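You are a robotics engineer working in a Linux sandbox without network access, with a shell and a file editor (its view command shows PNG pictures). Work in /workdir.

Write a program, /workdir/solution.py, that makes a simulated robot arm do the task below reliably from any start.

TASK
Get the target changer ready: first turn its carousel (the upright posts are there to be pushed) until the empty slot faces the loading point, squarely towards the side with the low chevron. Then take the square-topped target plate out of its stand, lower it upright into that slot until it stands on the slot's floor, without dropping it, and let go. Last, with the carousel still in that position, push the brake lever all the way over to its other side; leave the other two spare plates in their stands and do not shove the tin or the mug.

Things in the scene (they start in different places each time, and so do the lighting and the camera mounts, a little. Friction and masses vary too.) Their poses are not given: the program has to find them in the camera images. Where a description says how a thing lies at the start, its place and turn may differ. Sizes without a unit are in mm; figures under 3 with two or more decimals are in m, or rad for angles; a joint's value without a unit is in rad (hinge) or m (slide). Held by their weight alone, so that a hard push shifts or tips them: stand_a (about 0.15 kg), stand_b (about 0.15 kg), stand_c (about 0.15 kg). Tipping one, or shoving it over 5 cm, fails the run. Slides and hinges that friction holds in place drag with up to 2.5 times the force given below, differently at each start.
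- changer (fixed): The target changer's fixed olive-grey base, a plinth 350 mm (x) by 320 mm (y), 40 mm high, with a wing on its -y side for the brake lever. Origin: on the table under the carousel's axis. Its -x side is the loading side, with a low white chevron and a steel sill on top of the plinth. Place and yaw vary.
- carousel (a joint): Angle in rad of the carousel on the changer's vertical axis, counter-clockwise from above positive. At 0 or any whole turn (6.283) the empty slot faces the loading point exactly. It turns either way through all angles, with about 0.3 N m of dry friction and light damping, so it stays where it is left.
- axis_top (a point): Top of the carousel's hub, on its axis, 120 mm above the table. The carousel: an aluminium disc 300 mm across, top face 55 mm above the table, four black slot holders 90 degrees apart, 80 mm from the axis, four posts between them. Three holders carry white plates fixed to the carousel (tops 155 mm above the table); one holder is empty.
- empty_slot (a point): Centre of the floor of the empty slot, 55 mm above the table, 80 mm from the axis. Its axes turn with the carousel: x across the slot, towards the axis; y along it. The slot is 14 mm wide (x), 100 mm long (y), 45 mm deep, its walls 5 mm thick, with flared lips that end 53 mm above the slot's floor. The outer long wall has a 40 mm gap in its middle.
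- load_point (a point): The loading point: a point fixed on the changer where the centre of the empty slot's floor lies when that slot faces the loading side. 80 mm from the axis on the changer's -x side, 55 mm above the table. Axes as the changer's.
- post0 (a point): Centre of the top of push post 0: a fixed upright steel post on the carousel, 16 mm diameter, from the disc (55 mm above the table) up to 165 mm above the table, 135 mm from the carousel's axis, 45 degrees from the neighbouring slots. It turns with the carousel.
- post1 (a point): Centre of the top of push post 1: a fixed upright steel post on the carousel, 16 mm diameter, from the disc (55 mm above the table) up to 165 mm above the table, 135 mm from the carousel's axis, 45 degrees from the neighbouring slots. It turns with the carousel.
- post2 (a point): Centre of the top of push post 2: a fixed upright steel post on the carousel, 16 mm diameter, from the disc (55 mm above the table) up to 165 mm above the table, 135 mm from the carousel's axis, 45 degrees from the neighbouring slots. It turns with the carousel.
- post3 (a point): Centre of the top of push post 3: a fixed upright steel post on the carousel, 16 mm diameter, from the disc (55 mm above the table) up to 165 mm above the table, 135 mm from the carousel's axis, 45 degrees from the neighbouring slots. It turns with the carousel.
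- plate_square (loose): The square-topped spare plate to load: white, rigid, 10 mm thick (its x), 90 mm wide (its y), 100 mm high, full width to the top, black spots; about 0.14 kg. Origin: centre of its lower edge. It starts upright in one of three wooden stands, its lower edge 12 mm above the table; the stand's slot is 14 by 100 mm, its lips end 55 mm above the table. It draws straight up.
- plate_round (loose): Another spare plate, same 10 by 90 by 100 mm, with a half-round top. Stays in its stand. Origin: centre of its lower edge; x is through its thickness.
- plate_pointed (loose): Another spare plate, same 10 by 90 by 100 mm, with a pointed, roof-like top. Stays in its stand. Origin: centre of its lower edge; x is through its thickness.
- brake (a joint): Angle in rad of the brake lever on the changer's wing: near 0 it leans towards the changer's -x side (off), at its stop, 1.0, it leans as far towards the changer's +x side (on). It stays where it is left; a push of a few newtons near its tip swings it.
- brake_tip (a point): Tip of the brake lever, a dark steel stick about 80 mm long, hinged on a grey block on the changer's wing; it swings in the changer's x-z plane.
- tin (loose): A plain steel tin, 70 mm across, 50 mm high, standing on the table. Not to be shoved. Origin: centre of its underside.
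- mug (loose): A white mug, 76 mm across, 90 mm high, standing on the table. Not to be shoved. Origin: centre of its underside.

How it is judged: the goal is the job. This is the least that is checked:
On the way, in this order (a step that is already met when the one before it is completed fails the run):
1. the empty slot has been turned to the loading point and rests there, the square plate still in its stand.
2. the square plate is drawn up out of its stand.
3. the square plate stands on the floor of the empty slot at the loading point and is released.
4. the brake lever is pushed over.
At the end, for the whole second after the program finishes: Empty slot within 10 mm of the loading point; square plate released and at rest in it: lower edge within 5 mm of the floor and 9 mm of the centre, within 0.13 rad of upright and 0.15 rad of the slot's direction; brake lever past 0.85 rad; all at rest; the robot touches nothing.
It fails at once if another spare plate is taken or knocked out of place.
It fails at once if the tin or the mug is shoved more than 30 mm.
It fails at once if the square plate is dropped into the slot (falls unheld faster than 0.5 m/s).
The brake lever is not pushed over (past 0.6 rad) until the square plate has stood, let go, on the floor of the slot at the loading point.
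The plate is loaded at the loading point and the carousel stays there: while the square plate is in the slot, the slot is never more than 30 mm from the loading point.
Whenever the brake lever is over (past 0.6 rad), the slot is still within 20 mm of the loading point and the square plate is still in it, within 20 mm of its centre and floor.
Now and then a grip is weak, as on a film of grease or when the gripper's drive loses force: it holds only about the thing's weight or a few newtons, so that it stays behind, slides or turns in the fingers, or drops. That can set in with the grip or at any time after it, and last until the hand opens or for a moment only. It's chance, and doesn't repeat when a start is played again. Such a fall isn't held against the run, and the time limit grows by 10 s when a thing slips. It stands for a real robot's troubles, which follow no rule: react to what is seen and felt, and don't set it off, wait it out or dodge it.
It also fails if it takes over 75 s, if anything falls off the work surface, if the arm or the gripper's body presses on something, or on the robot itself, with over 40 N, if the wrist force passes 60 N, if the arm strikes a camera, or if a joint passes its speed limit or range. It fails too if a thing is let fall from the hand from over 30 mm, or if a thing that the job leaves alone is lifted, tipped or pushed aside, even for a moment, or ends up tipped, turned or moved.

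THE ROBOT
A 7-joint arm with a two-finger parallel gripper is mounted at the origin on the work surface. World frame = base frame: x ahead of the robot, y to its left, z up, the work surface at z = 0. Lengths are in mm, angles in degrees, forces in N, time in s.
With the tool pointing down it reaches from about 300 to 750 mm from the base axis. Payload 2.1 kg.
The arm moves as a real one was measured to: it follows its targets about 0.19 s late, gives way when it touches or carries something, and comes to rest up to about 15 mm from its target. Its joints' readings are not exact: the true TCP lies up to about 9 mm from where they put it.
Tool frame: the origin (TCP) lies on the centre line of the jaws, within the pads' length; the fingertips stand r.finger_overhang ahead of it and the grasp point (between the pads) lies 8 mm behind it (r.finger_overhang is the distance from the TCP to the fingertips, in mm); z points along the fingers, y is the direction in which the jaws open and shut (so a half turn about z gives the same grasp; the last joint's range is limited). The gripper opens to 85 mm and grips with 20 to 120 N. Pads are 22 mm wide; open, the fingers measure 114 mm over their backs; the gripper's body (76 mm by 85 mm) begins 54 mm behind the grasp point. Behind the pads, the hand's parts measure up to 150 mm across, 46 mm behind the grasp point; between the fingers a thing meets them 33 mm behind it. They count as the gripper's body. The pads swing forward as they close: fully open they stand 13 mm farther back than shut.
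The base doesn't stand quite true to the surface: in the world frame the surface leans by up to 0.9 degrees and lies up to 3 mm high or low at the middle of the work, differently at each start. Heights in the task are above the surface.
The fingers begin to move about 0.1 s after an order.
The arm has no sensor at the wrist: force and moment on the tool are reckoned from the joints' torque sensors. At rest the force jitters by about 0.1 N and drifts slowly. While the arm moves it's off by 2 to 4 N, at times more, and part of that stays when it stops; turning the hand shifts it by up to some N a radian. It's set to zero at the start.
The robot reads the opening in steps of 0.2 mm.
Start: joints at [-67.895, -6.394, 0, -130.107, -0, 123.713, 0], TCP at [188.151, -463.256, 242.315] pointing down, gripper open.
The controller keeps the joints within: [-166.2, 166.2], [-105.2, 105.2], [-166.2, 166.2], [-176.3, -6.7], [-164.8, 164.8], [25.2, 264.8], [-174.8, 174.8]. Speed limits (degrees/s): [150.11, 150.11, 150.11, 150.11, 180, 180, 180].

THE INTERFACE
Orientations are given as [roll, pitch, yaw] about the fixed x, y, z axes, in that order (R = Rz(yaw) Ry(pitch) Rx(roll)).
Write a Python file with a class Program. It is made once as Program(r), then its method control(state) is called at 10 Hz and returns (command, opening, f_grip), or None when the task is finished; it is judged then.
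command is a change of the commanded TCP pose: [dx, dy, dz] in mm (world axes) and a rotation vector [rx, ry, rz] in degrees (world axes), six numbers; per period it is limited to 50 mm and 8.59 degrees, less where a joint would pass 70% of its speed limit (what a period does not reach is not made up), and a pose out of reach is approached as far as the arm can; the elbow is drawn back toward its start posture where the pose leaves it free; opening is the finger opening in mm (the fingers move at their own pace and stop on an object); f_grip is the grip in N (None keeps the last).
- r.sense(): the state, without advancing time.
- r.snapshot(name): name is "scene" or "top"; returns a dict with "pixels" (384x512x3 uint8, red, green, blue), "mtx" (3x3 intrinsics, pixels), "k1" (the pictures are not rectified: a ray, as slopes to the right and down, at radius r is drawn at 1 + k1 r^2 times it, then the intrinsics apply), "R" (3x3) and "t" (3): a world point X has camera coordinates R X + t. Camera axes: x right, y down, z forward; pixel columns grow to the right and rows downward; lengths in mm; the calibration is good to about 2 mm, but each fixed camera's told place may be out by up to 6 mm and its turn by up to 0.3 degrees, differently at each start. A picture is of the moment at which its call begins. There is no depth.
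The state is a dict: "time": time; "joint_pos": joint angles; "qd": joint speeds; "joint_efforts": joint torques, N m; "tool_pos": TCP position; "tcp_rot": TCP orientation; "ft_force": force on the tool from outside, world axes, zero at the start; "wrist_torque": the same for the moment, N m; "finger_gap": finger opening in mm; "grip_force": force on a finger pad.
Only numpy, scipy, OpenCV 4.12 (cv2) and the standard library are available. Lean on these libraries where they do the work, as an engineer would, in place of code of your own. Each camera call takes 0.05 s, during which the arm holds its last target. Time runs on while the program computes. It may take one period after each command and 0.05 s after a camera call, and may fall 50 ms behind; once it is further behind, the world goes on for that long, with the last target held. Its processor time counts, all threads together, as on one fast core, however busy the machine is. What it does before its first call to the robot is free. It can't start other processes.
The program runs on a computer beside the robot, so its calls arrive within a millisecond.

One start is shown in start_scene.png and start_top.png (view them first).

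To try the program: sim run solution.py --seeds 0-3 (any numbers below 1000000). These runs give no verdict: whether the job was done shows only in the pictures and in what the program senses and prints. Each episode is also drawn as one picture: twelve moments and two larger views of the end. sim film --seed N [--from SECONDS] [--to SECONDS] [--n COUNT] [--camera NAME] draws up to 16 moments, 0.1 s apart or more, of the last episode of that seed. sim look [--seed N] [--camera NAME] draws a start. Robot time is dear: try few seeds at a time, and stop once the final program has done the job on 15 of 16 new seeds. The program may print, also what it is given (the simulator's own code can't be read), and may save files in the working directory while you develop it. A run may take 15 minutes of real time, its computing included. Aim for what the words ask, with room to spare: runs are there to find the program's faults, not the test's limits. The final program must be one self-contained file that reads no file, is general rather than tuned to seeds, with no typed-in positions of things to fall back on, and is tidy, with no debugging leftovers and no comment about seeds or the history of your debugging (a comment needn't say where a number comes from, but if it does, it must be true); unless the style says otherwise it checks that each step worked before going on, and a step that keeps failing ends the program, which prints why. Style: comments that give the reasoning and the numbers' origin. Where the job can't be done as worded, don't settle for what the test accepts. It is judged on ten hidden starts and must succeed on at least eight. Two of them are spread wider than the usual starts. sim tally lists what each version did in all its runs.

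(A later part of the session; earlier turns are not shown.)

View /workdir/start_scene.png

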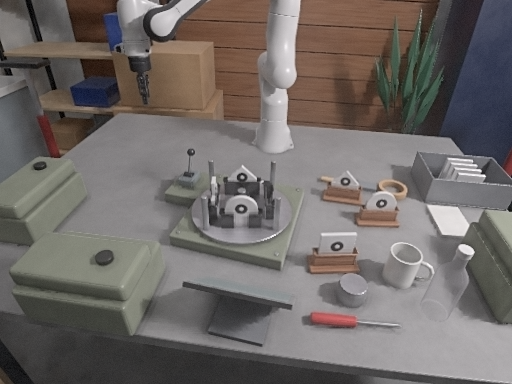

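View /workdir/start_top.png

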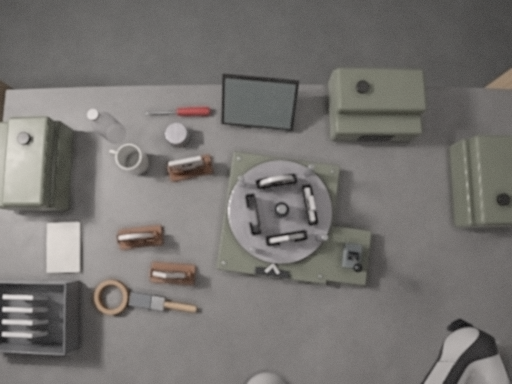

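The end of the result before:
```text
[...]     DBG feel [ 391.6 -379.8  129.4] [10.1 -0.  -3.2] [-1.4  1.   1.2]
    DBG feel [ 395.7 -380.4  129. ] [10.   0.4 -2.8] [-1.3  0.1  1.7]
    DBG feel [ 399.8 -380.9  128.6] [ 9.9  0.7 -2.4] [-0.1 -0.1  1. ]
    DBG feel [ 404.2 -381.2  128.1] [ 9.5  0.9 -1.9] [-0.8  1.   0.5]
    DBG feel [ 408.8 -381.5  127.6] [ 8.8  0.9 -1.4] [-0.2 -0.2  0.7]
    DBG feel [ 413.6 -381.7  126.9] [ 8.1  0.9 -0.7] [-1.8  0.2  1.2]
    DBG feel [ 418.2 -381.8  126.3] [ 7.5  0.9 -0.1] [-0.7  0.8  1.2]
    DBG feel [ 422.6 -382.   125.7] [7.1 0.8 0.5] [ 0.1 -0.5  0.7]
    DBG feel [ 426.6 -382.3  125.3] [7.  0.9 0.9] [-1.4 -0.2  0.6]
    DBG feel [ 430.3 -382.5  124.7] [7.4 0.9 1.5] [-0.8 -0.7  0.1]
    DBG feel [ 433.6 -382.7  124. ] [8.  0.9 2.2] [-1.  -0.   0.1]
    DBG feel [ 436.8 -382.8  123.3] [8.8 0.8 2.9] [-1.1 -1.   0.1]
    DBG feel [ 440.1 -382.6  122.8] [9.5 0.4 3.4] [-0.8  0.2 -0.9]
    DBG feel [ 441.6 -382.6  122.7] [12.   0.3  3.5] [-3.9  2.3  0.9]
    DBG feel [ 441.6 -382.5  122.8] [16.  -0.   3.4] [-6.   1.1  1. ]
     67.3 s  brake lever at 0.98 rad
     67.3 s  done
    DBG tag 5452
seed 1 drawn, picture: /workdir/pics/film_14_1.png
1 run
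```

View /workdir/pics/film_14_1.png

View /workdir/out/im_5452.png

```bash
cd /workdir; cat > pl.py <<'E'
import numpy as np,sys
L=np.load('out/log_%s.npy'%sys.argv[1]);a,b,k=map(float,sys.argv[2:5])
for r in L[(L[:,0]>=a)&(L[:,0]<=b)][::int(k)]: print('%5.1f | %6.1f %6.1f %6.1f | e %5.1f %5.1f %5.1f | F %5.1f %5.1f %5.1f | %4.1f %4.1f | tr %5.1f %5.1f %5.1f %4.1f %4.1f %4.1f'%tuple(r))
E
python3 pl.py 5452 0 46 2
```

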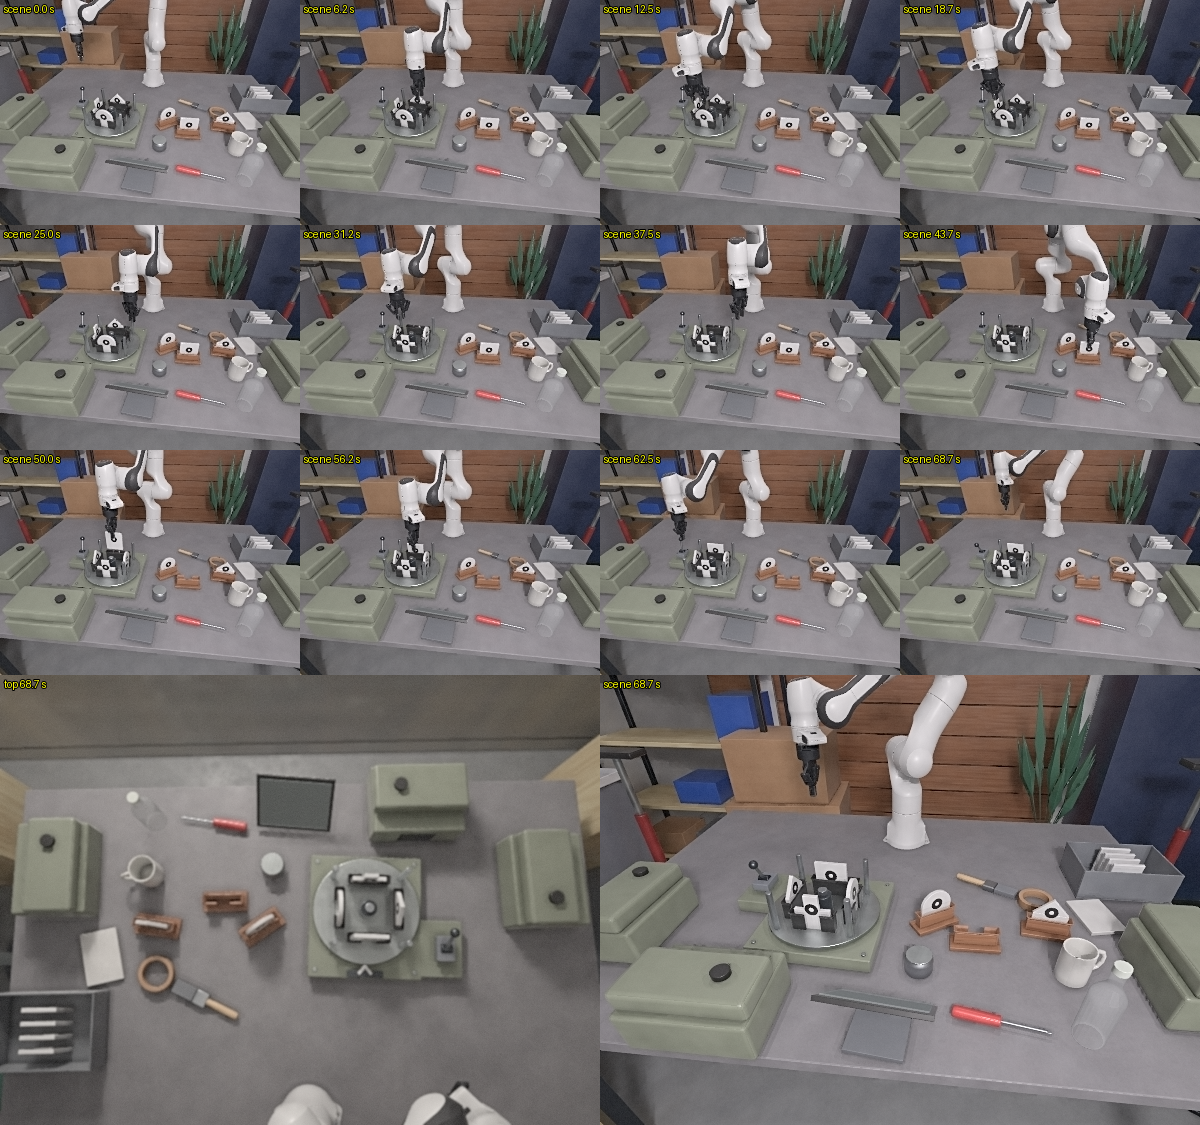

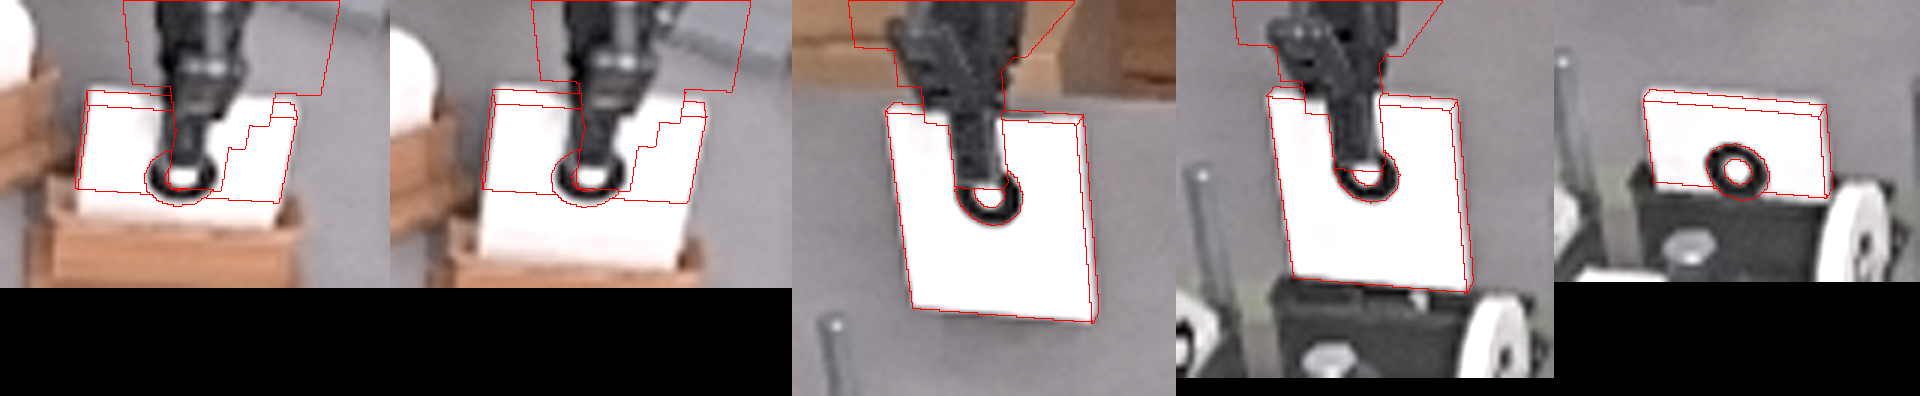

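```text
  0.0 |  188.0 -463.0  230.1 | e   0.0   0.0   0.0 | F   0.0   0.0   0.0 | 85.5  0.0 | tr   0.0   0.0   0.0  0.0  0.0  0.0
  0.9 |  188.1 -462.8  229.9 | e  10.6  11.7  -1.4 | F  -0.5   0.0   0.1 | 73.3  0.0 | tr   0.0   0.0  -0.0 -0.0  0.0 -0.0
  1.1 |  198.0 -453.5  225.5 | e  29.0  33.9  -1.0 | F  -0.9  -1.0   0.6 | 50.1  0.0 | tr   0.9   1.0   0.2 -0.0 -0.0 -0.1
  1.3 |  231.2 -422.0  219.2 | e  36.4  47.7  -0.5 | F  -0.6  -0.7   0.4 | 50.1  0.0 | tr   1.7   3.2   1.8 -0.3 -0.3 -0.2
  1.5 |  278.3 -372.4  215.8 | e  36.6  50.9  -4.0 | F  -0.1  -0.8   1.2 | 50.1  0.0 | tr  -0.5   4.6   3.9 -0.8 -0.6 -0.4
  1.7 |  324.5 -314.9  212.6 | e  39.2  47.7  -7.8 | F  -0.7  -0.3  -0.4 | 50.1  0.0 | tr  -5.2   3.4   4.7 -1.1 -0.9 -0.6
  1.9 |  365.5 -259.8  207.5 | e  42.8  42.4  -9.1 | F   0.2  -0.1   0.5 | 50.1  0.0 | tr  -8.8   0.2   4.1 -1.0 -1.1 -0.8
  2.1 |  399.1 -213.1  202.8 | e  44.3  34.8  -9.5 | F  -1.2   0.9  -0.6 | 50.1  0.0 | tr  -8.9  -3.3   2.7 -0.7 -1.2 -1.0
  2.3 |  427.1 -176.6  196.6 | e  36.5  20.8  -6.2 | F  -2.1   0.8   0.0 | 50.1  0.0 | tr  -4.4  -5.8   1.0 -0.1 -1.2 -1.0
  2.5 |  449.5 -156.9  192.1 | e  16.9   4.2  -2.1 | F  -1.6   0.4  -0.1 | 50.1  0.0 | tr   1.8  -7.4  -0.2  0.3 -1.0 -1.0
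  2.7 |  461.1 -155.4  188.9 | e   5.2   2.7   1.1 | F  -1.8   0.0  -0.4 | 50.1  0.0 | tr   6.3  -7.7  -0.5  0.2 -0.7 -0.8
  2.9 |  466.6 -158.2  187.5 | e  -0.3   5.5   2.5 | F  -2.2   0.1  -0.1 | 50.1  0.0 | tr   7.9  -6.1   0.2 -0.0 -0.5 -0.6
  3.1 |  469.7 -156.8  187.7 | e  -3.3   4.1   2.3 | F  -2.2   0.1   0.4 | 50.1  0.0 | tr   7.4  -3.7   1.3 -0.3 -0.3 -0.4
  3.3 |  470.9 -154.1  188.2 | e  -4.5   1.4   1.8 | F  -1.3  -0.1  -0.1 | 50.1  0.0 | tr   5.8  -2.2   2.2 -0.4 -0.1 -0.3
  3.5 |  471.3 -153.1  188.5 | e  -4.9   0.4   1.5 | F  -1.8   0.1   0.2 | 50.1  0.0 | tr   3.8  -1.8   3.0 -0.5  0.1 -0.3
  3.7 |  471.3 -153.4  188.8 | e  -4.9   0.7   1.2 | F  -1.4   0.4  -0.5 | 50.1  0.0 | tr   1.7  -1.6   3.6 -0.5  0.3 -0.3
  3.9 |  470.5 -153.7  188.8 | e  -4.2   1.0   1.2 | F  -1.5   0.8  -0.6 | 50.1  0.0 | tr  -0.4  -1.2   4.1 -0.5  0.5 -0.3
  4.1 |  469.6 -153.7  188.7 | e  -3.2   1.0 -11.0 | F  -1.4   1.0  -0.5 | 50.1  0.0 | tr  -2.1  -0.8   4.6 -0.5  0.6 -0.4
  4.3 |  464.0 -152.4  181.5 | e   2.4  -0.3 -29.1 | F  -1.8   0.9   1.1 | 50.1  0.0 | tr  -3.1  -0.4   3.9 -0.5  0.7 -0.4
  4.5 |  460.6 -151.5  158.7 | e   5.8  -1.2 -27.3 | F  -0.7  -0.4   0.4 | 50.1  0.0 | tr  -1.6  -0.7   1.2 -0.5  0.3 -0.3
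  4.7 |  461.1 -151.4  133.4 | e   5.3  -1.3  -5.4 | F  -1.9   0.2  -0.6 | 50.1  0.0 | tr   0.9  -1.2  -0.6 -0.6 -0.2 -0.3
  4.9 |  463.7 -151.9  124.7 | e   2.7  -0.8   3.3 | F  -0.8  -0.3   1.1 | 50.1  0.0 | tr   2.9  -1.7   0.1 -0.8 -0.6 -0.3
  5.1 |  466.1 -152.3  125.2 | e   0.3  -0.4   2.8 | F  -1.6   0.0   0.6 | 50.1  0.0 | tr   3.7  -1.9   1.6 -0.9 -0.9 -0.3
  5.3 |  467.2 -152.4  125.6 | e  -0.9  -0.3   2.4 | F  -1.4   0.9   0.8 | 50.1  0.0 | tr   3.7  -2.1   2.8 -1.0 -1.0 -0.3
  5.5 |  467.5 -152.6  125.6 | e  -1.1  -0.1   2.4 | F  -1.6   0.6   1.1 | 50.1  0.0 | tr   3.3  -2.2   3.8 -1.0 -1.0 -0.3
  5.7 |  467.5 -152.9  125.7 | e  -1.1   0.2   2.3 | F  -1.8   0.7   1.1 | 50.1  0.0 | tr   2.8  -2.2   4.9 -1.1 -1.1 -0.3
  5.9 |  467.7 -153.2  126.5 | e  -1.4   0.5   1.5 | F  -2.0   0.3   0.6 | 50.1  0.0 | tr   2.3  -2.1   5.8 -1.1 -1.1 -0.3
  6.1 |  468.1 -153.4  127.6 | e  -1.8   0.7   0.4 | F  -1.9   0.3   0.7 | 50.1  0.0 | tr   1.6  -1.9   6.3 -1.1 -1.0 -0.3
  6.3 |  468.4 -153.5  128.3 | e  -2.0   0.8  -0.3 | F  -2.8   0.5  -0.3 | 36.8  0.0 | tr   1.6  -1.9   6.3 -1.1 -1.0 -0.3
  6.5 |  473.6 -154.5  129.3 | e  -7.2   1.8  -1.3 | F  -2.1  -0.2   3.1 |  9.3 32.4 | tr   1.6  -1.9   6.3 -1.1 -1.0 -0.3
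  6.7 |  473.5 -154.4  129.3 | e  -6.2   1.6  -1.3 | F   3.5  -1.3  -2.9 |  9.3 31.7 | tr   1.6  -1.9   6.3 -1.1 -1.0 -0.3
  6.9 |  473.4 -154.4  129.3 | e  -4.4   1.3  -1.3 | F   3.3  -1.2  -1.8 |  9.3 31.8 | tr   1.6  -1.9   6.3 -1.1 -1.0 -0.3
  7.1 |  473.5 -154.4  129.3 | e  -2.8   1.0  -1.3 | F   3.0  -1.3  -1.8 |  9.3 31.7 | tr   1.6  -1.9   6.3 -1.1 -1.0 -0.3
  7.3 |  473.5 -154.5  129.3 | e  -1.2   0.7  -1.3 | F   2.4  -1.2  -2.1 |  9.3 31.6 | tr   1.6  -1.9   6.3 -1.1 -1.0 -0.3
  7.5 |  466.3 -153.2  129.3 | e  -0.6   0.6  -1.3 | F   1.8  -1.1  -2.2 |  9.3 31.5 | tr   1.6  -1.9   6.3 -1.1 -1.0 -0.3
  7.7 |  466.4 -153.3  129.3 | e  -0.6   0.7  -1.3 | F  -0.6  -0.1  -0.2 | 35.6  0.0 | tr   1.6  -1.9   6.3 -1.1 -1.0 -0.3
  7.9 |  466.3 -153.3  129.3 | e  -0.6   0.7  -1.3 | F  -0.6  -0.1  -0.1 | 36.0  0.0 | tr   1.6  -1.9   6.3 -1.1 -1.0 -0.3
  8.1 |  466.8 -153.4  129.7 | e  -1.1   0.9  10.6 | F  -1.1   0.2   0.0 | 36.0  0.0 | tr   1.5  -1.6   5.8 -0.8 -0.5 -0.3
  8.3 |  468.4 -154.1  137.7 | e  -2.7   1.5  27.9 | F  -1.9  -0.6  -0.7 | 36.0  0.0 | tr   0.9  -1.2   6.2 -0.6 -0.1 -0.3
  8.5 |  469.8 -155.3  162.3 | e  -4.1   2.7  24.3 | F  -0.5   0.0   0.2 | 36.0  0.0 | tr  -0.4  -0.4   8.2 -0.4  0.2 -0.4
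  8.7 |  468.9 -155.5  187.6 | e  -2.6   2.2   2.4 | F  -1.0  -0.4   0.1 | 36.0  0.0 | tr  -2.2   0.8   8.7 -0.1  0.2 -0.4
  8.9 |  467.1 -154.9  194.6 | e   3.0  -3.9  -4.6 | F  -1.1   0.2   0.1 | 50.1  0.0 | tr  -3.2   1.9   6.8  0.2  0.3 -0.3
  9.1 |  466.2 -158.4  194.0 | e  10.8 -10.1  -4.0 | F   0.2  -0.1  -0.0 | 50.1  0.0 | tr  -3.0   2.0   4.8  0.5  0.4 -0.1
  9.3 |  470.6 -168.2  193.2 | e  15.2 -12.9  -3.2 | F  -1.5   2.0   0.2 | 50.1  0.0 | tr  -0.6   1.5   3.1  0.8  0.5  0.0
  9.5 |  481.2 -181.0  191.9 | e  14.7 -14.3  -1.9 | F   0.2   0.2  -0.1 | 50.1  0.0 | tr   2.1   1.2   1.8  1.0  0.6  0.0
  9.7 |  494.5 -194.0  190.3 | e  11.8 -15.9  -0.3 | F   1.0   1.5   0.3 | 50.1  0.0 | tr   3.9   1.0   1.2  1.2  0.7 -0.0
  9.9 |  507.0 -208.2  189.3 | e   8.8 -15.2   0.7 | F   0.5   2.3  -0.3 | 50.1  0.0 | tr   4.2   0.4   1.2  1.4  0.7 -0.1
 10.1 |  516.8 -223.5  189.1 | e   7.0 -11.3   0.9 | F   2.1   2.3   0.2 | 50.1  0.0 | tr   3.8  -0.1   1.5  1.4  0.7 -0.0
 10.3 |  524.2 -236.4  189.2 | e   5.1  -6.1   0.8 | F   1.4   3.0   0.3 | 50.1  0.0 | tr   3.3   0.3   1.9  1.4  0.7  0.1
 10.5 |  529.4 -244.3  189.3 | e   1.9  -1.1   0.7 | F   2.1   4.2   1.2 | 50.1  0.0 | tr   3.0   1.3   2.2  1.4  0.7  0.3
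 10.7 |  532.1 -246.0  189.2 | e  -0.8   0.6   0.8 | F   1.3   3.1  -0.4 | 50.1  0.0 | tr   2.7   2.2   2.5  1.4  0.6  0.5
 10.9 |  532.7 -244.8  189.0 | e  -1.4  -0.5 -11.3 | F   2.5   3.3   0.4 | 50.1  0.0 | tr   2.2   2.5   2.8  1.4  0.6  0.7
 11.1 |  530.8 -243.8  180.5 | e   0.5  -1.6 -28.1 | F   1.5   3.6   1.2 | 50.1  0.0 | tr   1.6   2.2   2.1  1.3  0.5  0.7
 11.3 |  530.3 -243.5  156.0 | e   1.0  -1.8 -24.6 | F   1.7   2.1   0.5 | 50.1  0.0 | tr   1.9   1.5   0.1  1.1  0.0  0.6
 11.5 |  530.6 -243.7  130.6 | e   0.7  -1.7  -2.6 | F   2.1   2.9  -0.2 | 50.1  0.0 | tr   2.2   0.7  -0.5  0.8 -0.5  0.5
 11.7 |  531.9 -244.7  124.1 | e  -0.6  -0.7   3.9 | F   1.3   2.8  -0.4 | 50.1  0.0 | tr   2.3   0.1   1.4  0.6 -0.9  0.4
 11.9 |  534.0 -246.0  124.8 | e  -2.7   0.7   3.2 | F   1.2   2.8  -0.5 | 50.1  0.0 | tr   1.7   0.0   3.0  0.4 -1.2  0.3
 12.1 |  534.8 -246.6  125.4 | e  -3.5   1.2   2.6 | F   1.4   2.5  -0.2 | 50.1  0.0 | tr   0.4   0.4   4.4  0.4 -1.2  0.2
 12.3 |  534.7 -246.6  126.8 | e  -3.4   1.2   1.2 | F   1.2   3.0   0.1 | 50.1  0.0 | tr  -1.1   1.0   5.4  0.3 -1.2  0.2
 12.5 |  533.4 -246.0  127.9 | e  -2.1   0.6   0.1 | F   1.3   3.0   0.6 | 50.1  0.0 | tr  -2.5   1.5   5.8  0.3 -1.2  0.1
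 12.7 |  531.9 -245.3  128.5 | e  -0.7  -0.0  -0.5 | F   1.3   3.7   1.3 | 50.1  0.0 | tr  -3.3   1.7   5.7  0.3 -1.2  0.0
 12.9 |  531.0 -244.9  128.5 | e   0.3  -0.5  -0.5 | F   1.3   3.5   0.7 | 50.1  0.0 | tr  -3.4   1.6   5.5  0.3 -1.1 -0.0
 13.1 |  530.3 -247.2  129.0 | e   1.0   1.9  -1.0 | F   3.1  -1.7  -3.7 | 36.8  2.6 | tr  -3.4   1.6   5.5  0.3 -1.1 -0.0
 13.3 |  528.0 -260.4  130.5 | e   3.3  15.1  -2.5 | F   3.2   2.3  -6.2 |  9.5 31.5 | tr  -3.4   1.6   5.5  0.3 -1.1 -0.0
 13.5 |  528.0 -260.3  130.4 | e   3.2  14.1  -2.4 | F   2.3  -2.3   0.3 |  9.5 30.7 | tr  -3.4   1.6   5.5  0.3 -1.1 -0.0
 13.7 |  528.0 -260.3  130.4 | e   2.9  12.5  -2.4 | F   2.4  -2.2   0.2 |  9.5 30.6 | tr  -3.4   1.6   5.5  0.3 -1.1 -0.0
 13.9 |  528.0 -260.3  130.4 | e   2.6  10.8  -2.4 | F   2.4  -2.1  -0.1 |  9.5 30.5 | tr  -3.4   1.6   5.5  0.3 -1.1 -0.0
 14.1 |  528.0 -260.3  130.4 | e   2.3   9.3  -2.4 | F   2.7  -1.5  -0.0 |  9.5 30.3 | tr  -3.4   1.6   5.5  0.3 -1.1 -0.0
 14.3 |  530.6 -245.3  130.4 | e   2.2   8.7  -2.4 | F   2.9  -0.9  -0.1 |  9.5 30.2 | tr  -3.4   1.6   5.5  0.3 -1.1 -0.0
 14.5 |  531.0 -241.5  129.3 | e   1.8   4.9  -1.3 | F   0.8   3.2  -0.5 | 35.6  0.0 | tr  -3.4   1.6   5.5  0.3 -1.1 -0.0
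 14.7 |  531.4 -240.5  129.2 | e   1.5   3.9  -1.2 | F   1.5   3.5  -0.4 | 36.0  0.0 | tr  -3.4   1.6   5.5  0.3 -1.1 -0.0
 14.9 |  531.4 -240.5  129.3 | e   1.0   1.6  10.4 | F   1.5   3.7  -0.6 | 36.0  0.0 | tr  -2.7   3.3   5.0  0.4 -0.8 -0.1
 15.1 |  532.3 -241.0  136.2 | e  -0.7  -2.1  25.1 | F   1.5   2.5  -1.3 | 36.0  0.0 | tr  -2.2   4.7   5.7  0.5 -0.5 -0.1
 15.3 |  533.2 -241.4  158.0 | e  -1.9  -4.0  15.0 | F   1.0   4.0  -0.6 | 36.0  0.0 | tr  -2.3   5.1   7.7  0.7 -0.1 -0.1
 15.5 |  533.2 -241.5  175.3 | e  -1.9  -3.9  -2.3 | F   1.7   2.8   0.4 | 22.8  0.0 | tr  -2.9   4.2   7.8  0.9  0.2 -0.1
 15.7 |  531.3 -241.6  176.6 | e   0.0  -3.8  -3.6 | F   1.4   3.3  -0.9 |  0.0  0.0 | tr  -3.5   2.5   6.0  1.0  0.5 -0.1
 15.9 |  529.5 -242.5  176.2 | e   1.8  -2.8  -3.2 | F   0.8   3.6  -0.6 |  0.0  0.0 | tr  -3.3   1.0   4.5  1.0  0.6 -0.1
 16.1 |  528.7 -243.5  175.7 | e   2.6  -1.9  -2.7 | F   0.6   2.9   0.1 |  0.0  0.0 | tr  -2.4  -0.2   3.1  1.0  0.6 -0.0
 16.3 |  528.2 -243.7  174.1 | e   3.1  -1.7  -1.1 | F   0.8   3.6   0.3 |  0.0  0.0 | tr  -1.1  -1.0   2.1  1.0  0.7  0.1
 16.5 |  529.0 -244.1  173.0 | e   2.3  -1.3   0.0 | F   0.8   2.9   0.1 |  0.0  0.0 | tr   0.1  -1.7   1.8  1.0  0.6  0.3
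 16.7 |  530.3 -244.8  172.7 | e   1.0  -0.6   0.3 | F   0.3   3.5   1.0 |  0.0  0.0 | tr   1.0  -2.2   1.8  1.0  0.5  0.4
 16.9 |  531.2 -245.4  172.7 | e   0.1   0.0   0.3 | F   0.5   3.4   0.5 |  0.0  0.0 | tr   1.3  -2.3   2.0  0.9  0.5  0.4
 17.1 |  531.5 -245.6  172.9 | e  -0.2   0.2  -1.7 | F   0.3   3.3   0.6 |  0.0  0.0 | tr   1.3  -2.3   2.1  0.9  0.5  0.5
 17.3 |  531.2 -245.4  171.7 | e   0.1   0.1  -4.1 | F   0.7   3.4   1.1 |  0.0  0.0 | tr   1.2  -2.2   2.0  0.9  0.5  0.5
 17.5 |  530.4 -245.0  168.4 | e   0.9  -0.3  -4.4 | F   1.9   3.4   0.6 |  0.0  0.0 | tr   1.3  -2.2   1.7  0.9  0.4  0.5
 17.7 |  529.5 -244.6  164.8 | e   1.8  -0.8  -4.4 | F   1.5   3.4  -0.2 |  0.0  0.0 | tr   1.8  -2.4   1.4  0.7  0.2  0.5
 17.9 |  529.3 -244.4  161.7 | e   2.0  -0.9  -4.9 | F   1.9   4.2   0.9 |  0.0  0.0 | tr   2.6  -2.7   1.0  0.6 -0.2  0.5
 18.1 |  531.4 -245.5  158.6 | e  -0.1   0.1  -5.4 | F   0.8   3.7   0.4 |  0.0  0.0 | tr   3.2  -3.0   0.3  0.4 -0.6  0.4
 18.3 |  533.1 -246.3  154.4 | e  -1.8   1.0  -4.8 | F   0.8   3.0   4.6 |  0.0  2.3 | tr   2.9  -2.8  -0.4  0.3 -0.8  0.4
 18.5 |  533.6 -246.7  154.3 | e  -2.3   1.3  -8.3 | F  -1.1   3.8   5.9 | -0.0  2.3 | tr   2.9  -2.8  -0.4  0.3 -0.8  0.4
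 18.7 |  533.6 -246.7  155.0 | e  -2.4   1.3   2.9 | F  -1.2   3.8   6.8 | -0.0  2.9 | tr   1.8  -2.2  -2.8  0.2 -0.9  0.4
 18.9 |  533.8 -246.8  155.6 | e  -2.5   1.4  23.2 | F   1.2   2.3   0.4 |  0.0  0.0 | tr   0.8  -1.6  -4.8  0.2 -0.9  0.4
 19.1 |  536.2 -247.9  165.0 | e  -4.9   2.6  25.0 | F   1.7   2.5  -0.8 |  0.0  0.0 | tr  -0.5  -0.9  -1.9  0.2 -0.9  0.4
 19.3 |  535.7 -247.7  180.3 | e  -9.1  16.4   9.7 | F   3.1   3.0  -0.9 | 13.2  0.0 | tr  -2.7   0.3   3.4  0.4 -0.5  0.4
 19.5 |  530.6 -238.3  187.9 | e -15.8  42.0   2.1 | F   2.1   0.5   0.4 | 42.8  0.0 | tr  -4.7   2.7   6.1  0.6  0.0  0.2
 19.7 |  521.1 -199.9  188.7 | e -21.6  49.2   1.3 | F   0.7   0.5   0.1 | 44.1  0.0 | tr  -7.0   6.7   6.9  0.7  0.3  0.1
 19.9 |  504.6 -145.2  190.3 | e -20.4  40.1  -0.3 | F   1.3   1.4  -0.4 | 44.1  0.0 | tr  -9.9   7.6   7.4  0.6  0.2 -0.1
 20.1 |  483.0  -96.3  193.2 | e -10.6  26.3  -3.2 | F   0.8   1.7   0.3 | 44.1  0.0 | tr -11.6   4.4   6.9  0.4 -0.3 -0.4
 20.3 |  466.2  -66.4  194.3 | e   1.5  10.4  -4.3 | F   1.2   2.1  -0.2 | 44.1  0.0 | tr -10.3   0.2   5.3  0.2 -0.9 -0.7
 20.5 |  459.2  -59.0  193.1 | e   8.5   3.0  -3.1 | F   1.3  -0.0  -0.1 | 44.1  0.0 | tr  -6.9  -1.9   3.5  0.3 -1.4 -1.0
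 20.7 |  460.1  -59.6  191.7 | e   7.7   3.6  -1.7 | F   0.8  -0.5   1.2 | 44.1  0.0 | tr  -3.0  -1.0   2.3  0.4 -1.5 -1.2
 20.9 |  461.4  -60.1  192.2 | e   6.3   4.1  -2.2 | F   0.3  -0.1   0.2 | 44.1  0.0 | tr   0.2   0.6   1.5  0.5 -1.4 -1.2
 21.1 |  462.0  -58.7  191.4 | e   5.7   2.7  -1.4 | F   0.8  -0.3   0.6 | 44.1  0.0 | tr   2.9   2.3   0.6  0.7 -1.2 -1.0
 21.3 |  462.8  -56.5  189.6 | e   4.9   0.5   0.4 | F   0.9   0.9  -0.2 | 44.1  0.0 | tr   5.4   3.2   0.2  0.8 -1.0 -0.9
 21.5 |  465.4  -55.5  189.0 | e   2.3  -0.5   1.0 | F  -0.2   1.1   0.7 | 44.1  0.0 | tr   7.4   3.2   0.5  0.8 -0.9 -0.8
 21.7 |  468.1  -55.5  189.0 | e  -0.4  -0.5   1.0 | F   0.2   0.8   0.6 | 44.1  0.0 | tr   8.1   3.0   0.9  0.8 -0.8 -0.8
 21.9 |  469.2  -55.6  188.2 | e  -1.5  -0.4 -12.0 | F   0.5   1.3   0.9 | 44.1  0.0 | tr   7.7   2.8   1.3  0.8 -0.6 -0.8
 22.1 |  470.6  -55.3  178.6 | e  -2.9  -0.7 -27.9 | F   1.2   0.9   1.5 | 44.1  0.0 | tr   7.1   2.6   0.9  0.7 -0.5 -0.7
 22.3 |  471.3  -54.9  153.7 | e  -3.6  -1.1 -16.7 | F   1.2   0.5   1.3 | 44.1  0.0 | tr   5.6   2.3  -0.8  0.6 -0.5 -0.7
 22.5 |  469.9  -54.4  134.8 | e  -2.2  -1.6   2.2 | F   1.2   0.9  -0.2 | 44.1  0.0 | tr   4.2   1.8  -0.7  0.3 -0.6 -0.7
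 22.7 |  470.5  -54.4  133.1 | e  -2.7  -1.6   3.9 | F   0.5   1.6   1.0 | 44.1  0.0 | tr   3.2   1.2   1.2 -0.0 -0.9 -0.6
 22.9 |  471.3  -54.3  133.5 | e  -3.6  -1.7   3.5 | F   1.2   1.7   1.0 | 44.1  0.0 | tr   1.8   0.5   2.9 -0.3 -1.0 -0.5
 23.1 |  471.4  -54.9  134.8 | e  -3.7  -1.1   2.2 | F   0.6   2.8   1.0 | 44.1  0.0 | tr   0.2  -0.1   4.3 -0.6 -1.1 -0.4
 23.3 |  470.1  -55.7  136.4 | e  -2.4  -0.3   0.6 | F   1.4   1.8   0.5 | 44.1  0.0 | tr  -1.4  -0.5   5.1 -0.8 -1.2 -0.3
 23.5 |  468.4  -56.0  137.4 | e  -0.7  -0.0  -0.4 | F   1.4   1.6   0.3 | 44.1  0.0 | tr  -2.2  -0.6   5.2 -0.8 -1.2 -0.3
 23.7 |  467.3  -56.0  137.7 | e   0.4   0.0  -0.7 | F   1.8   1.8  -0.3 | 44.1  0.0 | tr  -2.4  -0.6   5.0 -0.9 -1.2 -0.3
 23.9 |  467.0  -56.0  137.5 | e   0.8   0.0  -0.5 | F   1.9   1.4  -0.2 | 44.1  0.0 | tr  -2.3  -0.6   4.8 -0.8 -1.2 -0.3
 24.1 |  466.9  -56.0  137.4 | e   0.8   0.0  -0.4 | F   1.9   1.4  -0.3 | 21.9  0.0 | tr  -2.3  -0.6   4.8 -0.8 -1.2 -0.3
 24.3 |  466.9  -56.1  137.4 | e   0.0  -0.5  -0.4 | F   1.9   1.5  -0.2 | 21.9  0.0 | tr  -2.1  -0.6   4.7 -0.8 -1.2 -0.3
 24.5 |  466.8  -56.3  137.4 | e  -5.4  -4.5  -0.4 | F   2.9   2.6  -0.7 | 21.9  0.7 | tr  -1.8  -0.6   4.6 -0.8 -1.2 -0.2
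 24.7 |  466.8  -57.1  137.3 | e -15.2 -12.2  -0.3 | F   5.7   5.8  -0.2 | 21.9  2.6 | tr  -2.5  -1.2   4.4 -0.7 -1.1  0.1
 24.9 |  459.7  -63.2  137.4 | e -20.0 -19.2  -0.4 | F   5.8   7.0   0.8 | 21.9  2.9 | tr  -5.5  -3.4   4.3 -0.6 -0.9  0.3
 25.1 |  445.1  -76.9  137.6 | e -17.5 -23.2  -0.6 | F   5.8   8.5  -0.1 | 21.9  3.0 | tr  -8.9  -6.4   4.1 -0.5 -0.7  0.3
 25.3 |  429.8  -97.0  137.8 | e -12.0 -25.0  -0.8 | F   5.9   7.9  -0.4 | 21.9  2.9 | tr -10.9  -8.8   3.8 -0.5 -0.5  0.2
 25.5 |  417.7 -121.8  137.9 | e  -6.1 -24.9  -0.9 | F   5.8   8.3  -1.4 | 21.9  2.8 | tr -11.4 -10.0   3.4 -0.6 -0.5  0.2
 25.7 |  410.7 -146.6  138.3 | e  -0.4 -25.6  -1.3 | F   7.7   9.2  -1.3 | 21.9  2.7 | tr -11.0 -10.0   3.0 -0.8 -0.3  0.3
 25.9 |  405.5 -167.8  139.7 | e   8.1 -29.1  -2.7 | F   3.9  10.3  -1.7 | 21.9  2.6 | tr  -9.8 -10.4   2.3 -0.9 -0.0  0.4
 26.1 |  407.3 -190.0  140.0 | e  13.3 -28.6  -3.0 | F   0.4  10.4   1.8 | 21.9  2.9 | tr  -7.2 -12.6   1.0 -1.0  0.4  0.4
 26.3 |  413.4 -214.4  140.1 | e  16.1 -21.7  -3.1 | F  -0.1  10.2   2.6 | 21.9  2.8 | tr  -4.0 -15.0  -0.3 -0.9  0.8  0.3
 26.5 |  422.7 -236.1  140.0 | e  15.6 -12.9  -3.0 | F  -1.1  11.1   2.8 | 21.9  2.7 | tr  -0.7 -15.0  -1.7 -0.7  1.1  0.3
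 26.7 |  432.6 -252.2  139.7 | e  12.1  -4.6  -2.7 | F  -1.7  10.6   5.0 | 21.9  2.6 | tr   2.1 -14.4  -3.0 -0.3  1.0  0.2
 26.9 |  440.3 -261.9  138.7 | e   6.9   2.5  -1.7 | F  -2.5   9.5   4.0 | 21.9  2.5 | tr   4.2 -12.5  -4.1 -0.0  0.8  0.2
 27.1 |  443.8 -265.2  136.3 | e   3.4   5.8   0.7 | F  -3.6   8.4   4.9 | 21.9  2.4 | tr   5.7  -9.9  -4.7  0.2  0.5  0.3
 27.3 |  444.3 -264.7  134.4 | e   2.9   5.2   2.6 | F  -2.7   6.3   1.7 | 21.9  1.3 | tr   7.0  -7.4  -4.1  0.4  0.1  0.4
 27.5 |  445.2 -263.6  133.2 | e   2.0   4.2   3.8 | F  -1.8   4.9   0.2 | 21.9  0.6 | tr   8.1  -5.2  -2.8  0.4 -0.2  0.5
 27.7 |  447.2 -261.7  133.2 | e  -0.1   2.2   3.8 | F  -1.1   4.8   0.4 | 21.9  0.3 | tr   8.7  -3.5  -1.1  0.4 -0.6  0.4
 27.9 |  448.8 -260.3  133.6 | e  -1.6   0.8   3.4 | F  -0.5   5.8   0.1 | 21.9  0.2 | tr   8.5  -2.7   0.6  0.3 -0.9  0.4
 28.2 |  449.0 -260.1  133.6 | e  -3.3   2.3   3.4 | F  -1.0   6.3   0.6 | 21.9  0.6 | tr   7.7  -2.3   2.1  0.1 -1.1  0.3
 28.4 |  449.0 -260.1  133.6 | e  -6.0   5.3   3.4 | F  -0.7   5.1   0.1 | 21.9  0.6 | tr   6.6  -1.8   3.6 -0.0 -1.3  0.1
 28.6 |  449.6 -259.3  134.4 | e  -8.0   6.2   2.6 | F   0.1   4.8  -0.3 | 21.9  0.0 | tr   4.8  -0.4   5.1 -0.2 -1.5 -0.2
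 28.8 |  448.6 -256.0  136.5 | e  -7.0   2.9   0.5 | F   1.2   4.6  -0.1 | 21.9  0.0 | tr   1.8   1.4   6.0 -0.3 -1.5 -0.6
 29.0 |  446.9 -254.4  137.8 | e  -5.3   1.3  -0.8 | F   3.3   4.7  -2.7 | 21.9  1.1 | tr  -0.9   2.3   6.0 -0.4 -1.4 -0.8
 29.2 |  447.0 -254.4  137.7 | e  -5.4   1.2  -0.7 | F   4.3   4.8  -2.4 | 21.9  1.5 | tr  -3.2   2.9   5.7 -0.4 -1.1 -0.8
 29.4 |  447.0 -254.3  137.7 | e  -5.4   1.2  -0.7 | F   4.8   4.2  -2.3 | 21.9  1.9 | tr  -5.5   3.4   5.4 -0.4 -0.7 -0.7
 29.6 |  447.0 -254.3  137.7 | e  -5.4   1.1  -0.7 | F   5.6   3.8  -2.3 | 21.9  2.3 | tr  -7.8   3.9   5.1 -0.5 -0.4 -0.6
 29.9 |  446.5 -253.8  137.7 | e  -5.4   1.2  -0.7 | F   5.3   3.5  -1.9 | 21.9  2.3 | tr -10.1   4.4   4.8 -0.5  0.0 -0.5
 30.1 |  445.6 -252.9  137.7 | e  -5.1   1.2  -0.7 | F   5.0   3.4  -1.2 | 21.9  2.3 | tr -12.2   4.7   4.5 -0.5  0.4 -0.4
 30.3 |  444.2 -251.5  137.7 | e  -4.1   0.3  -0.7 | F   5.3   4.1  -1.3 | 21.9  2.3 | tr -14.0   4.8   4.2 -0.5  0.7 -0.4
 30.5 |  443.1 -250.5  137.7 | e  -3.1  -0.8  -0.7 | F   6.6   5.0  -0.9 | 21.9  2.2 | tr -15.0   4.5   3.9 -0.5  1.0 -0.4
 30.7 |  442.9 -250.4  137.7 | e  -2.8  -0.8  -0.7 | F   5.9   5.6  -0.4 | 21.9  1.8 | tr -15.0   4.1   3.6 -0.4  1.2 -0.4
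 30.9 |  442.4 -250.9  137.6 | e  -2.3  -0.4  -0.6 | F   5.1   5.4   0.3 | 21.9  1.4 | tr -15.0   3.8   3.3 -0.3  1.5 -0.4
 31.1 |  441.6 -251.5  137.3 | e  -1.5   0.2  -0.3 | F   4.8   5.0   0.1 | 21.9  1.5 | tr -15.0   3.7   3.1 -0.2  1.7 -0.5
 31.3 |  441.6 -251.4  137.3 | e  -1.5   0.1  -0.3 | F   5.2   4.6   0.2 | 21.9  1.8 | tr -15.0   3.7   3.0 -0.1  1.8 -0.4
 31.7 |  441.5 -251.4  137.3 | e  -0.1  -1.6  -0.3 | F   5.4   4.4   0.3 | 21.9  2.0 | tr -15.0   3.8   2.8  0.0  2.0 -0.4
 31.9 |  441.4 -251.4  137.4 | e   2.7  -4.7  -0.4 | F   5.9   4.6  -1.4 | 21.9  2.2 | tr -15.0   3.6   2.7  0.1  2.2 -0.3
 32.1 |  440.7 -251.7  137.6 | e   4.9  -6.1  -0.6 | F   4.6   4.4  -1.7 | 21.9  1.8 | tr -14.6   2.5   2.5  0.3  2.3  0.0
 32.3 |  439.4 -252.8  138.1 | e   6.3  -5.0  -1.1 | F   3.1   5.4  -0.1 | 21.9  1.0 | tr -12.8   0.4   2.2  0.3  2.2  0.4
 32.5 |  437.5 -254.7  138.2 | e   8.2  -3.1  -1.2 | F   0.3   5.9   0.6 | 21.9  0.3 | tr  -9.9  -1.5   1.7  0.3  2.1  0.8
 32.7 |  436.7 -255.9  137.2 | e   8.9  -1.9  -0.2 | F  -0.5   5.5   1.1 | 21.9  0.0 | tr  -6.2  -2.7   1.2  0.2  1.8  0.9
 32.9 |  438.8 -256.5  136.5 | e   6.8  -1.3   0.5 | F  -0.4   5.7   0.6 | 21.9  0.0 | tr  -2.5  -3.4   1.3  0.1  1.4  1.0
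 33.1 |  441.9 -256.8  136.7 | e   3.8  -1.0   0.3 | F  -0.9   5.0  -0.4 | 21.9  0.0 | tr   0.1  -3.9   1.5 -0.1  1.1  1.0
 33.5 |  443.5 -257.2  137.0 | e   2.7  -1.2   0.0 | F  -2.2   5.9   1.3 | 21.9  0.6 | tr   1.3  -4.2   1.5 -0.2  0.8  0.9
 33.7 |  443.6 -257.2  137.0 | e   3.6  -2.2  -0.0 | F  -2.1   6.2   0.6 | 21.9  0.8 | tr   2.3  -4.5   1.5 -0.3  0.5  0.9
 33.9 |  443.7 -257.2  137.0 | e   4.0  -2.8  -0.0 | F  -3.0   7.0   0.7 | 21.9  1.3 | tr   3.5  -5.1   1.5 -0.4  0.3  0.8
 34.1 |  443.8 -257.2  137.1 | e   3.9  -2.8  -0.1 | F  -2.8   7.2   0.8 | 21.9  1.6 | tr   5.0  -6.2   1.5 -0.5 -0.0  0.8
 34.3 |  443.8 -257.2  137.1 | e   3.9  -2.8  -0.1 | F  -3.6   7.6   1.3 | 21.9  2.0 | tr   6.6  -7.3   1.5 -0.6 -0.3  0.8
 34.5 |  443.9 -257.3  137.1 | e   3.8  -2.7  -0.1 | F  -4.3   8.2   1.7 | 21.9  2.4 | tr   8.3  -8.5   1.5 -0.7 -0.5  0.8
 34.7 |  444.1 -257.5  137.1 | e   3.6  -2.5  -0.1 | F  -4.5   8.3   1.2 | 21.9  2.5 | tr   9.9  -9.7   1.4 -0.8 -0.8  0.7
 34.9 |  444.8 -258.4  137.1 | e   3.0  -1.6  -0.1 | F  -4.0   8.1   1.5 | 21.9  2.5 | tr  11.4 -10.7   1.4 -0.9 -1.0  0.7
 35.3 |  449.0 -261.9  138.0 | e  -1.3   1.9  -1.0 | F  -0.7   5.5   0.0 | 35.4  0.0 | tr  11.4 -10.7   1.4 -0.9 -1.0  0.7
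 35.5 |  452.8 -265.3  138.6 | e  -5.1   5.3  -1.6 | F  -4.4   8.2   3.5 | 40.0  2.0 | tr  11.4 -10.7   1.4 -0.9 -1.0  0.7
 35.7 |  452.8 -265.2  138.6 | e  -5.1   5.2  12.1 | F  -4.7   7.7   3.3 | 40.0  1.9 | tr   9.2  -8.4   0.7 -0.7 -0.9  0.7
 35.9 |  453.2 -265.0  141.1 | e  -5.5   5.0  35.1 | F  -1.9   6.9  -2.2 | 40.0  1.0 | tr   6.9  -6.1   1.8 -0.6 -0.7  0.7
 36.1 |  454.6 -264.0  162.0 | e  -6.9   4.0  28.0 | F  -1.0   6.6  -1.7 | 40.0  0.8 | tr   4.4  -4.1   7.4 -0.4 -0.6  0.7
 36.5 |  456.4 -264.3  195.4 | e  -5.1  17.0  -5.4 | F   0.1   4.4  -1.2 | 33.9  0.0 | tr   0.9  -2.0   8.1 -0.2 -0.3  0.6
 36.7 |  459.1 -251.5  192.9 | e   1.9  38.7  -2.9 | F  -0.2   4.0   1.5 | 33.9  0.0 | tr  -2.5   0.6   5.3  0.0  0.2  0.6
 36.9 |  467.9 -215.0  187.8 | e   7.5  53.4   2.2 | F   0.2   3.6   0.3 | 33.9  0.0 | tr  -5.4   3.5   4.6  0.1  0.5  0.5
 37.1 |  481.6 -157.6  187.4 | e  11.5  58.8   2.6 | F  -0.8   5.1  -0.9 | 33.9  0.0 | tr  -8.2   4.6   5.8  0.1  0.4  0.0
 37.3 |  496.5  -89.9  190.1 | e  16.0  60.4  -0.1 | F   0.2   5.0  -0.0 | 33.9  0.0 | tr -10.6   2.6   6.7  0.0  0.3 -0.6
 37.5 |  507.2  -20.5  191.4 | e  25.2  61.6  -1.4 | F  -0.3   6.3   0.6 | 33.9  0.0 | tr -11.4  -1.3   6.5  0.0  0.3 -1.0
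 37.7 |  519.7   46.9  195.8 | e  31.4  60.8  -5.8 | F  -1.6   5.8   0.5 | 33.9  0.0 | tr  -8.0  -5.0   5.4  0.1  0.3 -1.2
 37.9 |  537.6  109.6  197.2 | e  29.7  55.7  -7.2 | F  -1.4   5.9   0.3 | 33.9  0.0 | tr  -2.3  -7.7   2.6 -0.1  0.7 -1.2
 38.1 |  557.6  162.3  193.9 | e  21.9  46.6  -3.9 | F  -1.5   4.8   0.8 | 33.9  0.0 | tr   3.2  -8.6  -0.3 -0.5  1.0 -1.0
 38.3 |  575.2  203.3  189.0 | e  11.2  29.8   1.0 | F  -1.8   5.0  -0.4 | 33.9  0.0 | tr   6.6  -7.7  -1.5 -0.8  1.1 -0.8
 38.5 |  586.2  228.6  185.5 | e   1.0   7.8   4.5 | F  -2.3   6.4   0.4 | 33.9  0.0 | tr   7.7  -6.5  -0.6 -1.1  1.0 -0.6
 38.7 |  591.4  233.3  185.3 | e  -4.1   3.1   4.7 | F  -2.3   6.1   0.8 | 33.9  0.0 | tr   6.9  -5.7   1.5 -1.4  0.7 -0.5
 38.9 |  593.4  232.9  186.8 | e  -6.1   3.5   3.2 | F  -2.3   5.8   0.2 | 33.9  0.0 | tr   4.7  -4.2   3.3 -1.6  0.4 -0.2
 39.1 |  593.0  234.7  186.3 | e  -5.7   1.7   3.7 | F  -2.2   6.3   1.0 | 33.9  0.0 | tr   2.0  -2.8   4.8 -1.6  0.2 -0.0
 39.3 |  592.4  236.3  186.3 | e  -5.1   0.1   3.7 | F  -1.9   5.8  -0.0 | 33.9  0.0 | tr  -0.4  -2.3   6.5 -1.4  0.1  0.1
 39.5 |  593.0  236.3  188.7 | e  -5.7   0.1   1.3 | F  -3.0   6.1  -0.2 | 33.9  0.0 | tr  -2.7  -2.4   7.9 -1.1  0.1  0.1
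 39.7 |  593.0  235.9  191.2 | e  -5.7   0.5  -1.2 | F  -2.4   6.2   0.0 | 33.9  0.0 | tr  -5.3  -2.3   8.1 -0.7  0.2  0.1
 39.9 |  590.3  235.7  191.5 | e  -3.0   0.7  -1.5 | F  -3.2   6.1  -0.1 | 33.9  0.0 | tr  -7.5  -2.2   7.5 -0.4  0.3  0.2
 40.1 |  587.0  235.2  190.4 | e   0.3   1.1 -12.0 | F  -1.5   5.4   0.8 | 33.9  0.0 | tr  -8.5  -1.9   6.9 -0.1  0.3  0.4
 40.3 |  581.5  233.3  181.0 | e   5.8   3.1 -30.5 | F  -2.0   5.8   0.8 | 33.9  0.0 | tr  -7.8  -1.3   5.9  0.1  0.1  0.5
 40.5 |  578.8  232.7  156.8 | e   8.5   3.7 -39.4 | F  -2.1   5.8   1.7 | 33.9  0.0 | tr  -4.9   0.2   3.4  0.4 -0.2  0.5
 40.7 |  579.6  234.0  120.2 | e   7.7   2.4 -30.6 | F  -2.4   5.4   0.1 | 33.9  0.0 | tr  -1.2   1.7   0.8  0.5 -0.4  0.6
 40.9 |  581.9  235.3   87.9 | e   5.4   1.0  -9.9 | F  -0.9   5.9   1.0 | 33.9  0.0 | tr   1.9   2.6   0.6  0.5 -0.6  0.6
 41.1 |  582.9  235.5   74.4 | e   4.4   0.9   3.6 | F  -2.3   6.0   0.3 | 33.9  0.0 | tr   4.1   3.0   2.7  0.4 -0.8  0.6
 41.3 |  586.3  236.4   76.9 | e   1.0  -0.1   1.1 | F  -2.6   6.5   0.7 | 33.9  0.0 | tr   5.7   3.4   4.5  0.3 -1.0  0.6
 41.5 |  589.3  237.1   79.3 | e  -2.0  -0.8  -1.3 | F  -3.5   6.1   0.7 | 33.9  0.0 | tr   5.8   3.3   4.7  0.2 -0.9  0.6
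 41.7 |  589.8  236.8   79.5 | e  -2.5  -0.4  -1.5 | F  -3.7   6.1   0.5 | 33.9  0.0 | tr   4.8   3.0   4.0  0.2 -0.7  0.6
 41.9 |  589.7  236.7   79.3 | e  -2.4  -0.3  -1.3 | F  -3.5   6.0   0.6 | 33.9  0.0 | tr   3.8   2.8   3.4  0.2 -0.4  0.5
 42.1 |  589.6  236.8   79.2 | e  -2.3  -0.4  -1.2 | F  -3.2   6.1   0.7 | 33.9  0.0 | tr   2.8   2.6   2.8  0.2 -0.2  0.5
 42.3 |  589.5  237.0   79.1 | e  -2.2  -0.6  -1.1 | F  -3.3   6.0   0.8 | 33.9  0.0 | tr   1.8   2.4   2.3  0.2 -0.0  0.5
 42.5 |  589.4  237.1   79.1 | e  -2.1  -0.7  -1.1 | F  -3.2   6.2   0.6 | 33.9  0.0 | tr   1.3   2.3   2.1  0.2  0.1  0.5
 42.7 |  589.4  237.2   79.1 | e  -2.1  -0.8  -1.1 | F  -2.0   6.4   0.0 |  9.1 68.2 | tr   1.3   2.3   2.1  0.2  0.1  0.5
 42.9 |  589.3  237.3   79.0 | e  -2.0  -0.9  -1.0 | F  -3.9   5.2   1.9 |  9.1 68.8 | tr   1.3   2.3   2.1  0.2  0.1  0.5
 43.2 |  589.4  237.3   79.0 | e  -2.1  -0.9   0.4 | F  -4.3   5.2   2.9 |  9.1 69.0 | tr   0.9   2.1   1.8  0.1  0.1  0.5
 43.4 |  589.5  237.3   79.1 | e  -2.2  -0.9   8.7 | F  -3.9   5.3   0.5 |  9.1 68.8 | tr   0.0   1.7   1.5  0.1  0.3  0.5
 43.6 |  589.3  237.2   80.1 | e  -2.0  -0.8  18.0 | F  -2.9   5.8  -2.7 |  9.1 68.3 | tr  -0.9   1.4   2.8 -0.0  0.5  0.5
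 43.8 |  589.5  237.0   88.4 | e  -2.2  -0.7  14.6 | F  -1.1   5.8  -1.5 |  9.1 68.3 | tr  -1.8   1.0   6.7 -0.0  0.5  0.5
 44.0 |  589.3  236.9   99.3 | e  -2.0  -0.6   3.7 | F  -2.5   5.1  -0.8 |  9.1 68.3 | tr  -2.8   0.8  10.0 -0.0  0.6  0.5
 44.3 |  589.0  236.8  104.0 | e  -1.7  -0.4   1.2 | F  -1.9   6.1  -1.9 |  9.1 68.3 | tr  -3.6   0.5  10.8 -0.0  0.6  0.5
 44.5 |  588.3  236.4  105.7 | e  -1.0  -0.0  15.2 | F  -1.4   5.9  -2.6 |  9.1 68.2 | tr  -4.3   0.3  10.5 -0.0  0.7  0.5
 44.7 |  587.6  236.0  119.5 | e  -0.4   0.4  27.5 | F  -2.5   5.9  -3.6 |  9.1 68.3 | tr  -4.6   0.4  11.4 -0.0  0.7  0.5
 44.9 |  587.6  236.2  148.4 | e  -0.3   0.2  30.1 | F  -2.0   5.7  -1.4 |  9.1 68.3 | tr  -4.8   0.5  12.2  0.1  0.6  0.5
 45.1 |  587.4  236.2  183.2 | e  -0.1   0.1  26.7 | F  -2.6   5.2  -1.3 |  9.1 68.3 | tr  -4.9   0.6  11.4  0.1  0.5  0.5
 45.3 |  586.7  236.0  214.9 | e   0.6   0.4  21.3 | F  -1.8   5.7  -1.0 |  9.1 68.3 | tr  -4.9   0.6   9.0  0.2  0.6  0.6
 45.5 |  586.3  235.8  238.2 | e   1.0   0.5  13.6 | F  -2.4   5.8  -2.2 |  9.1 68.3 | tr  -4.6   0.8   6.7  0.2  0.6  0.6
 45.7 |  586.6  236.0  250.2 | e  -0.0  -1.8   3.8 | F  -2.4   4.8  -1.3 |  9.1 68.3 | tr  -4.1   1.1   5.5  0.2  0.7  0.6
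 45.9 |  587.1  233.4  251.1 | e  -5.5 -15.6   2.9 | F  -3.5   6.3  -1.4 |  9.1 68.3 | tr  -4.0   1.1   5.8  0.2  0.7  0.6
```

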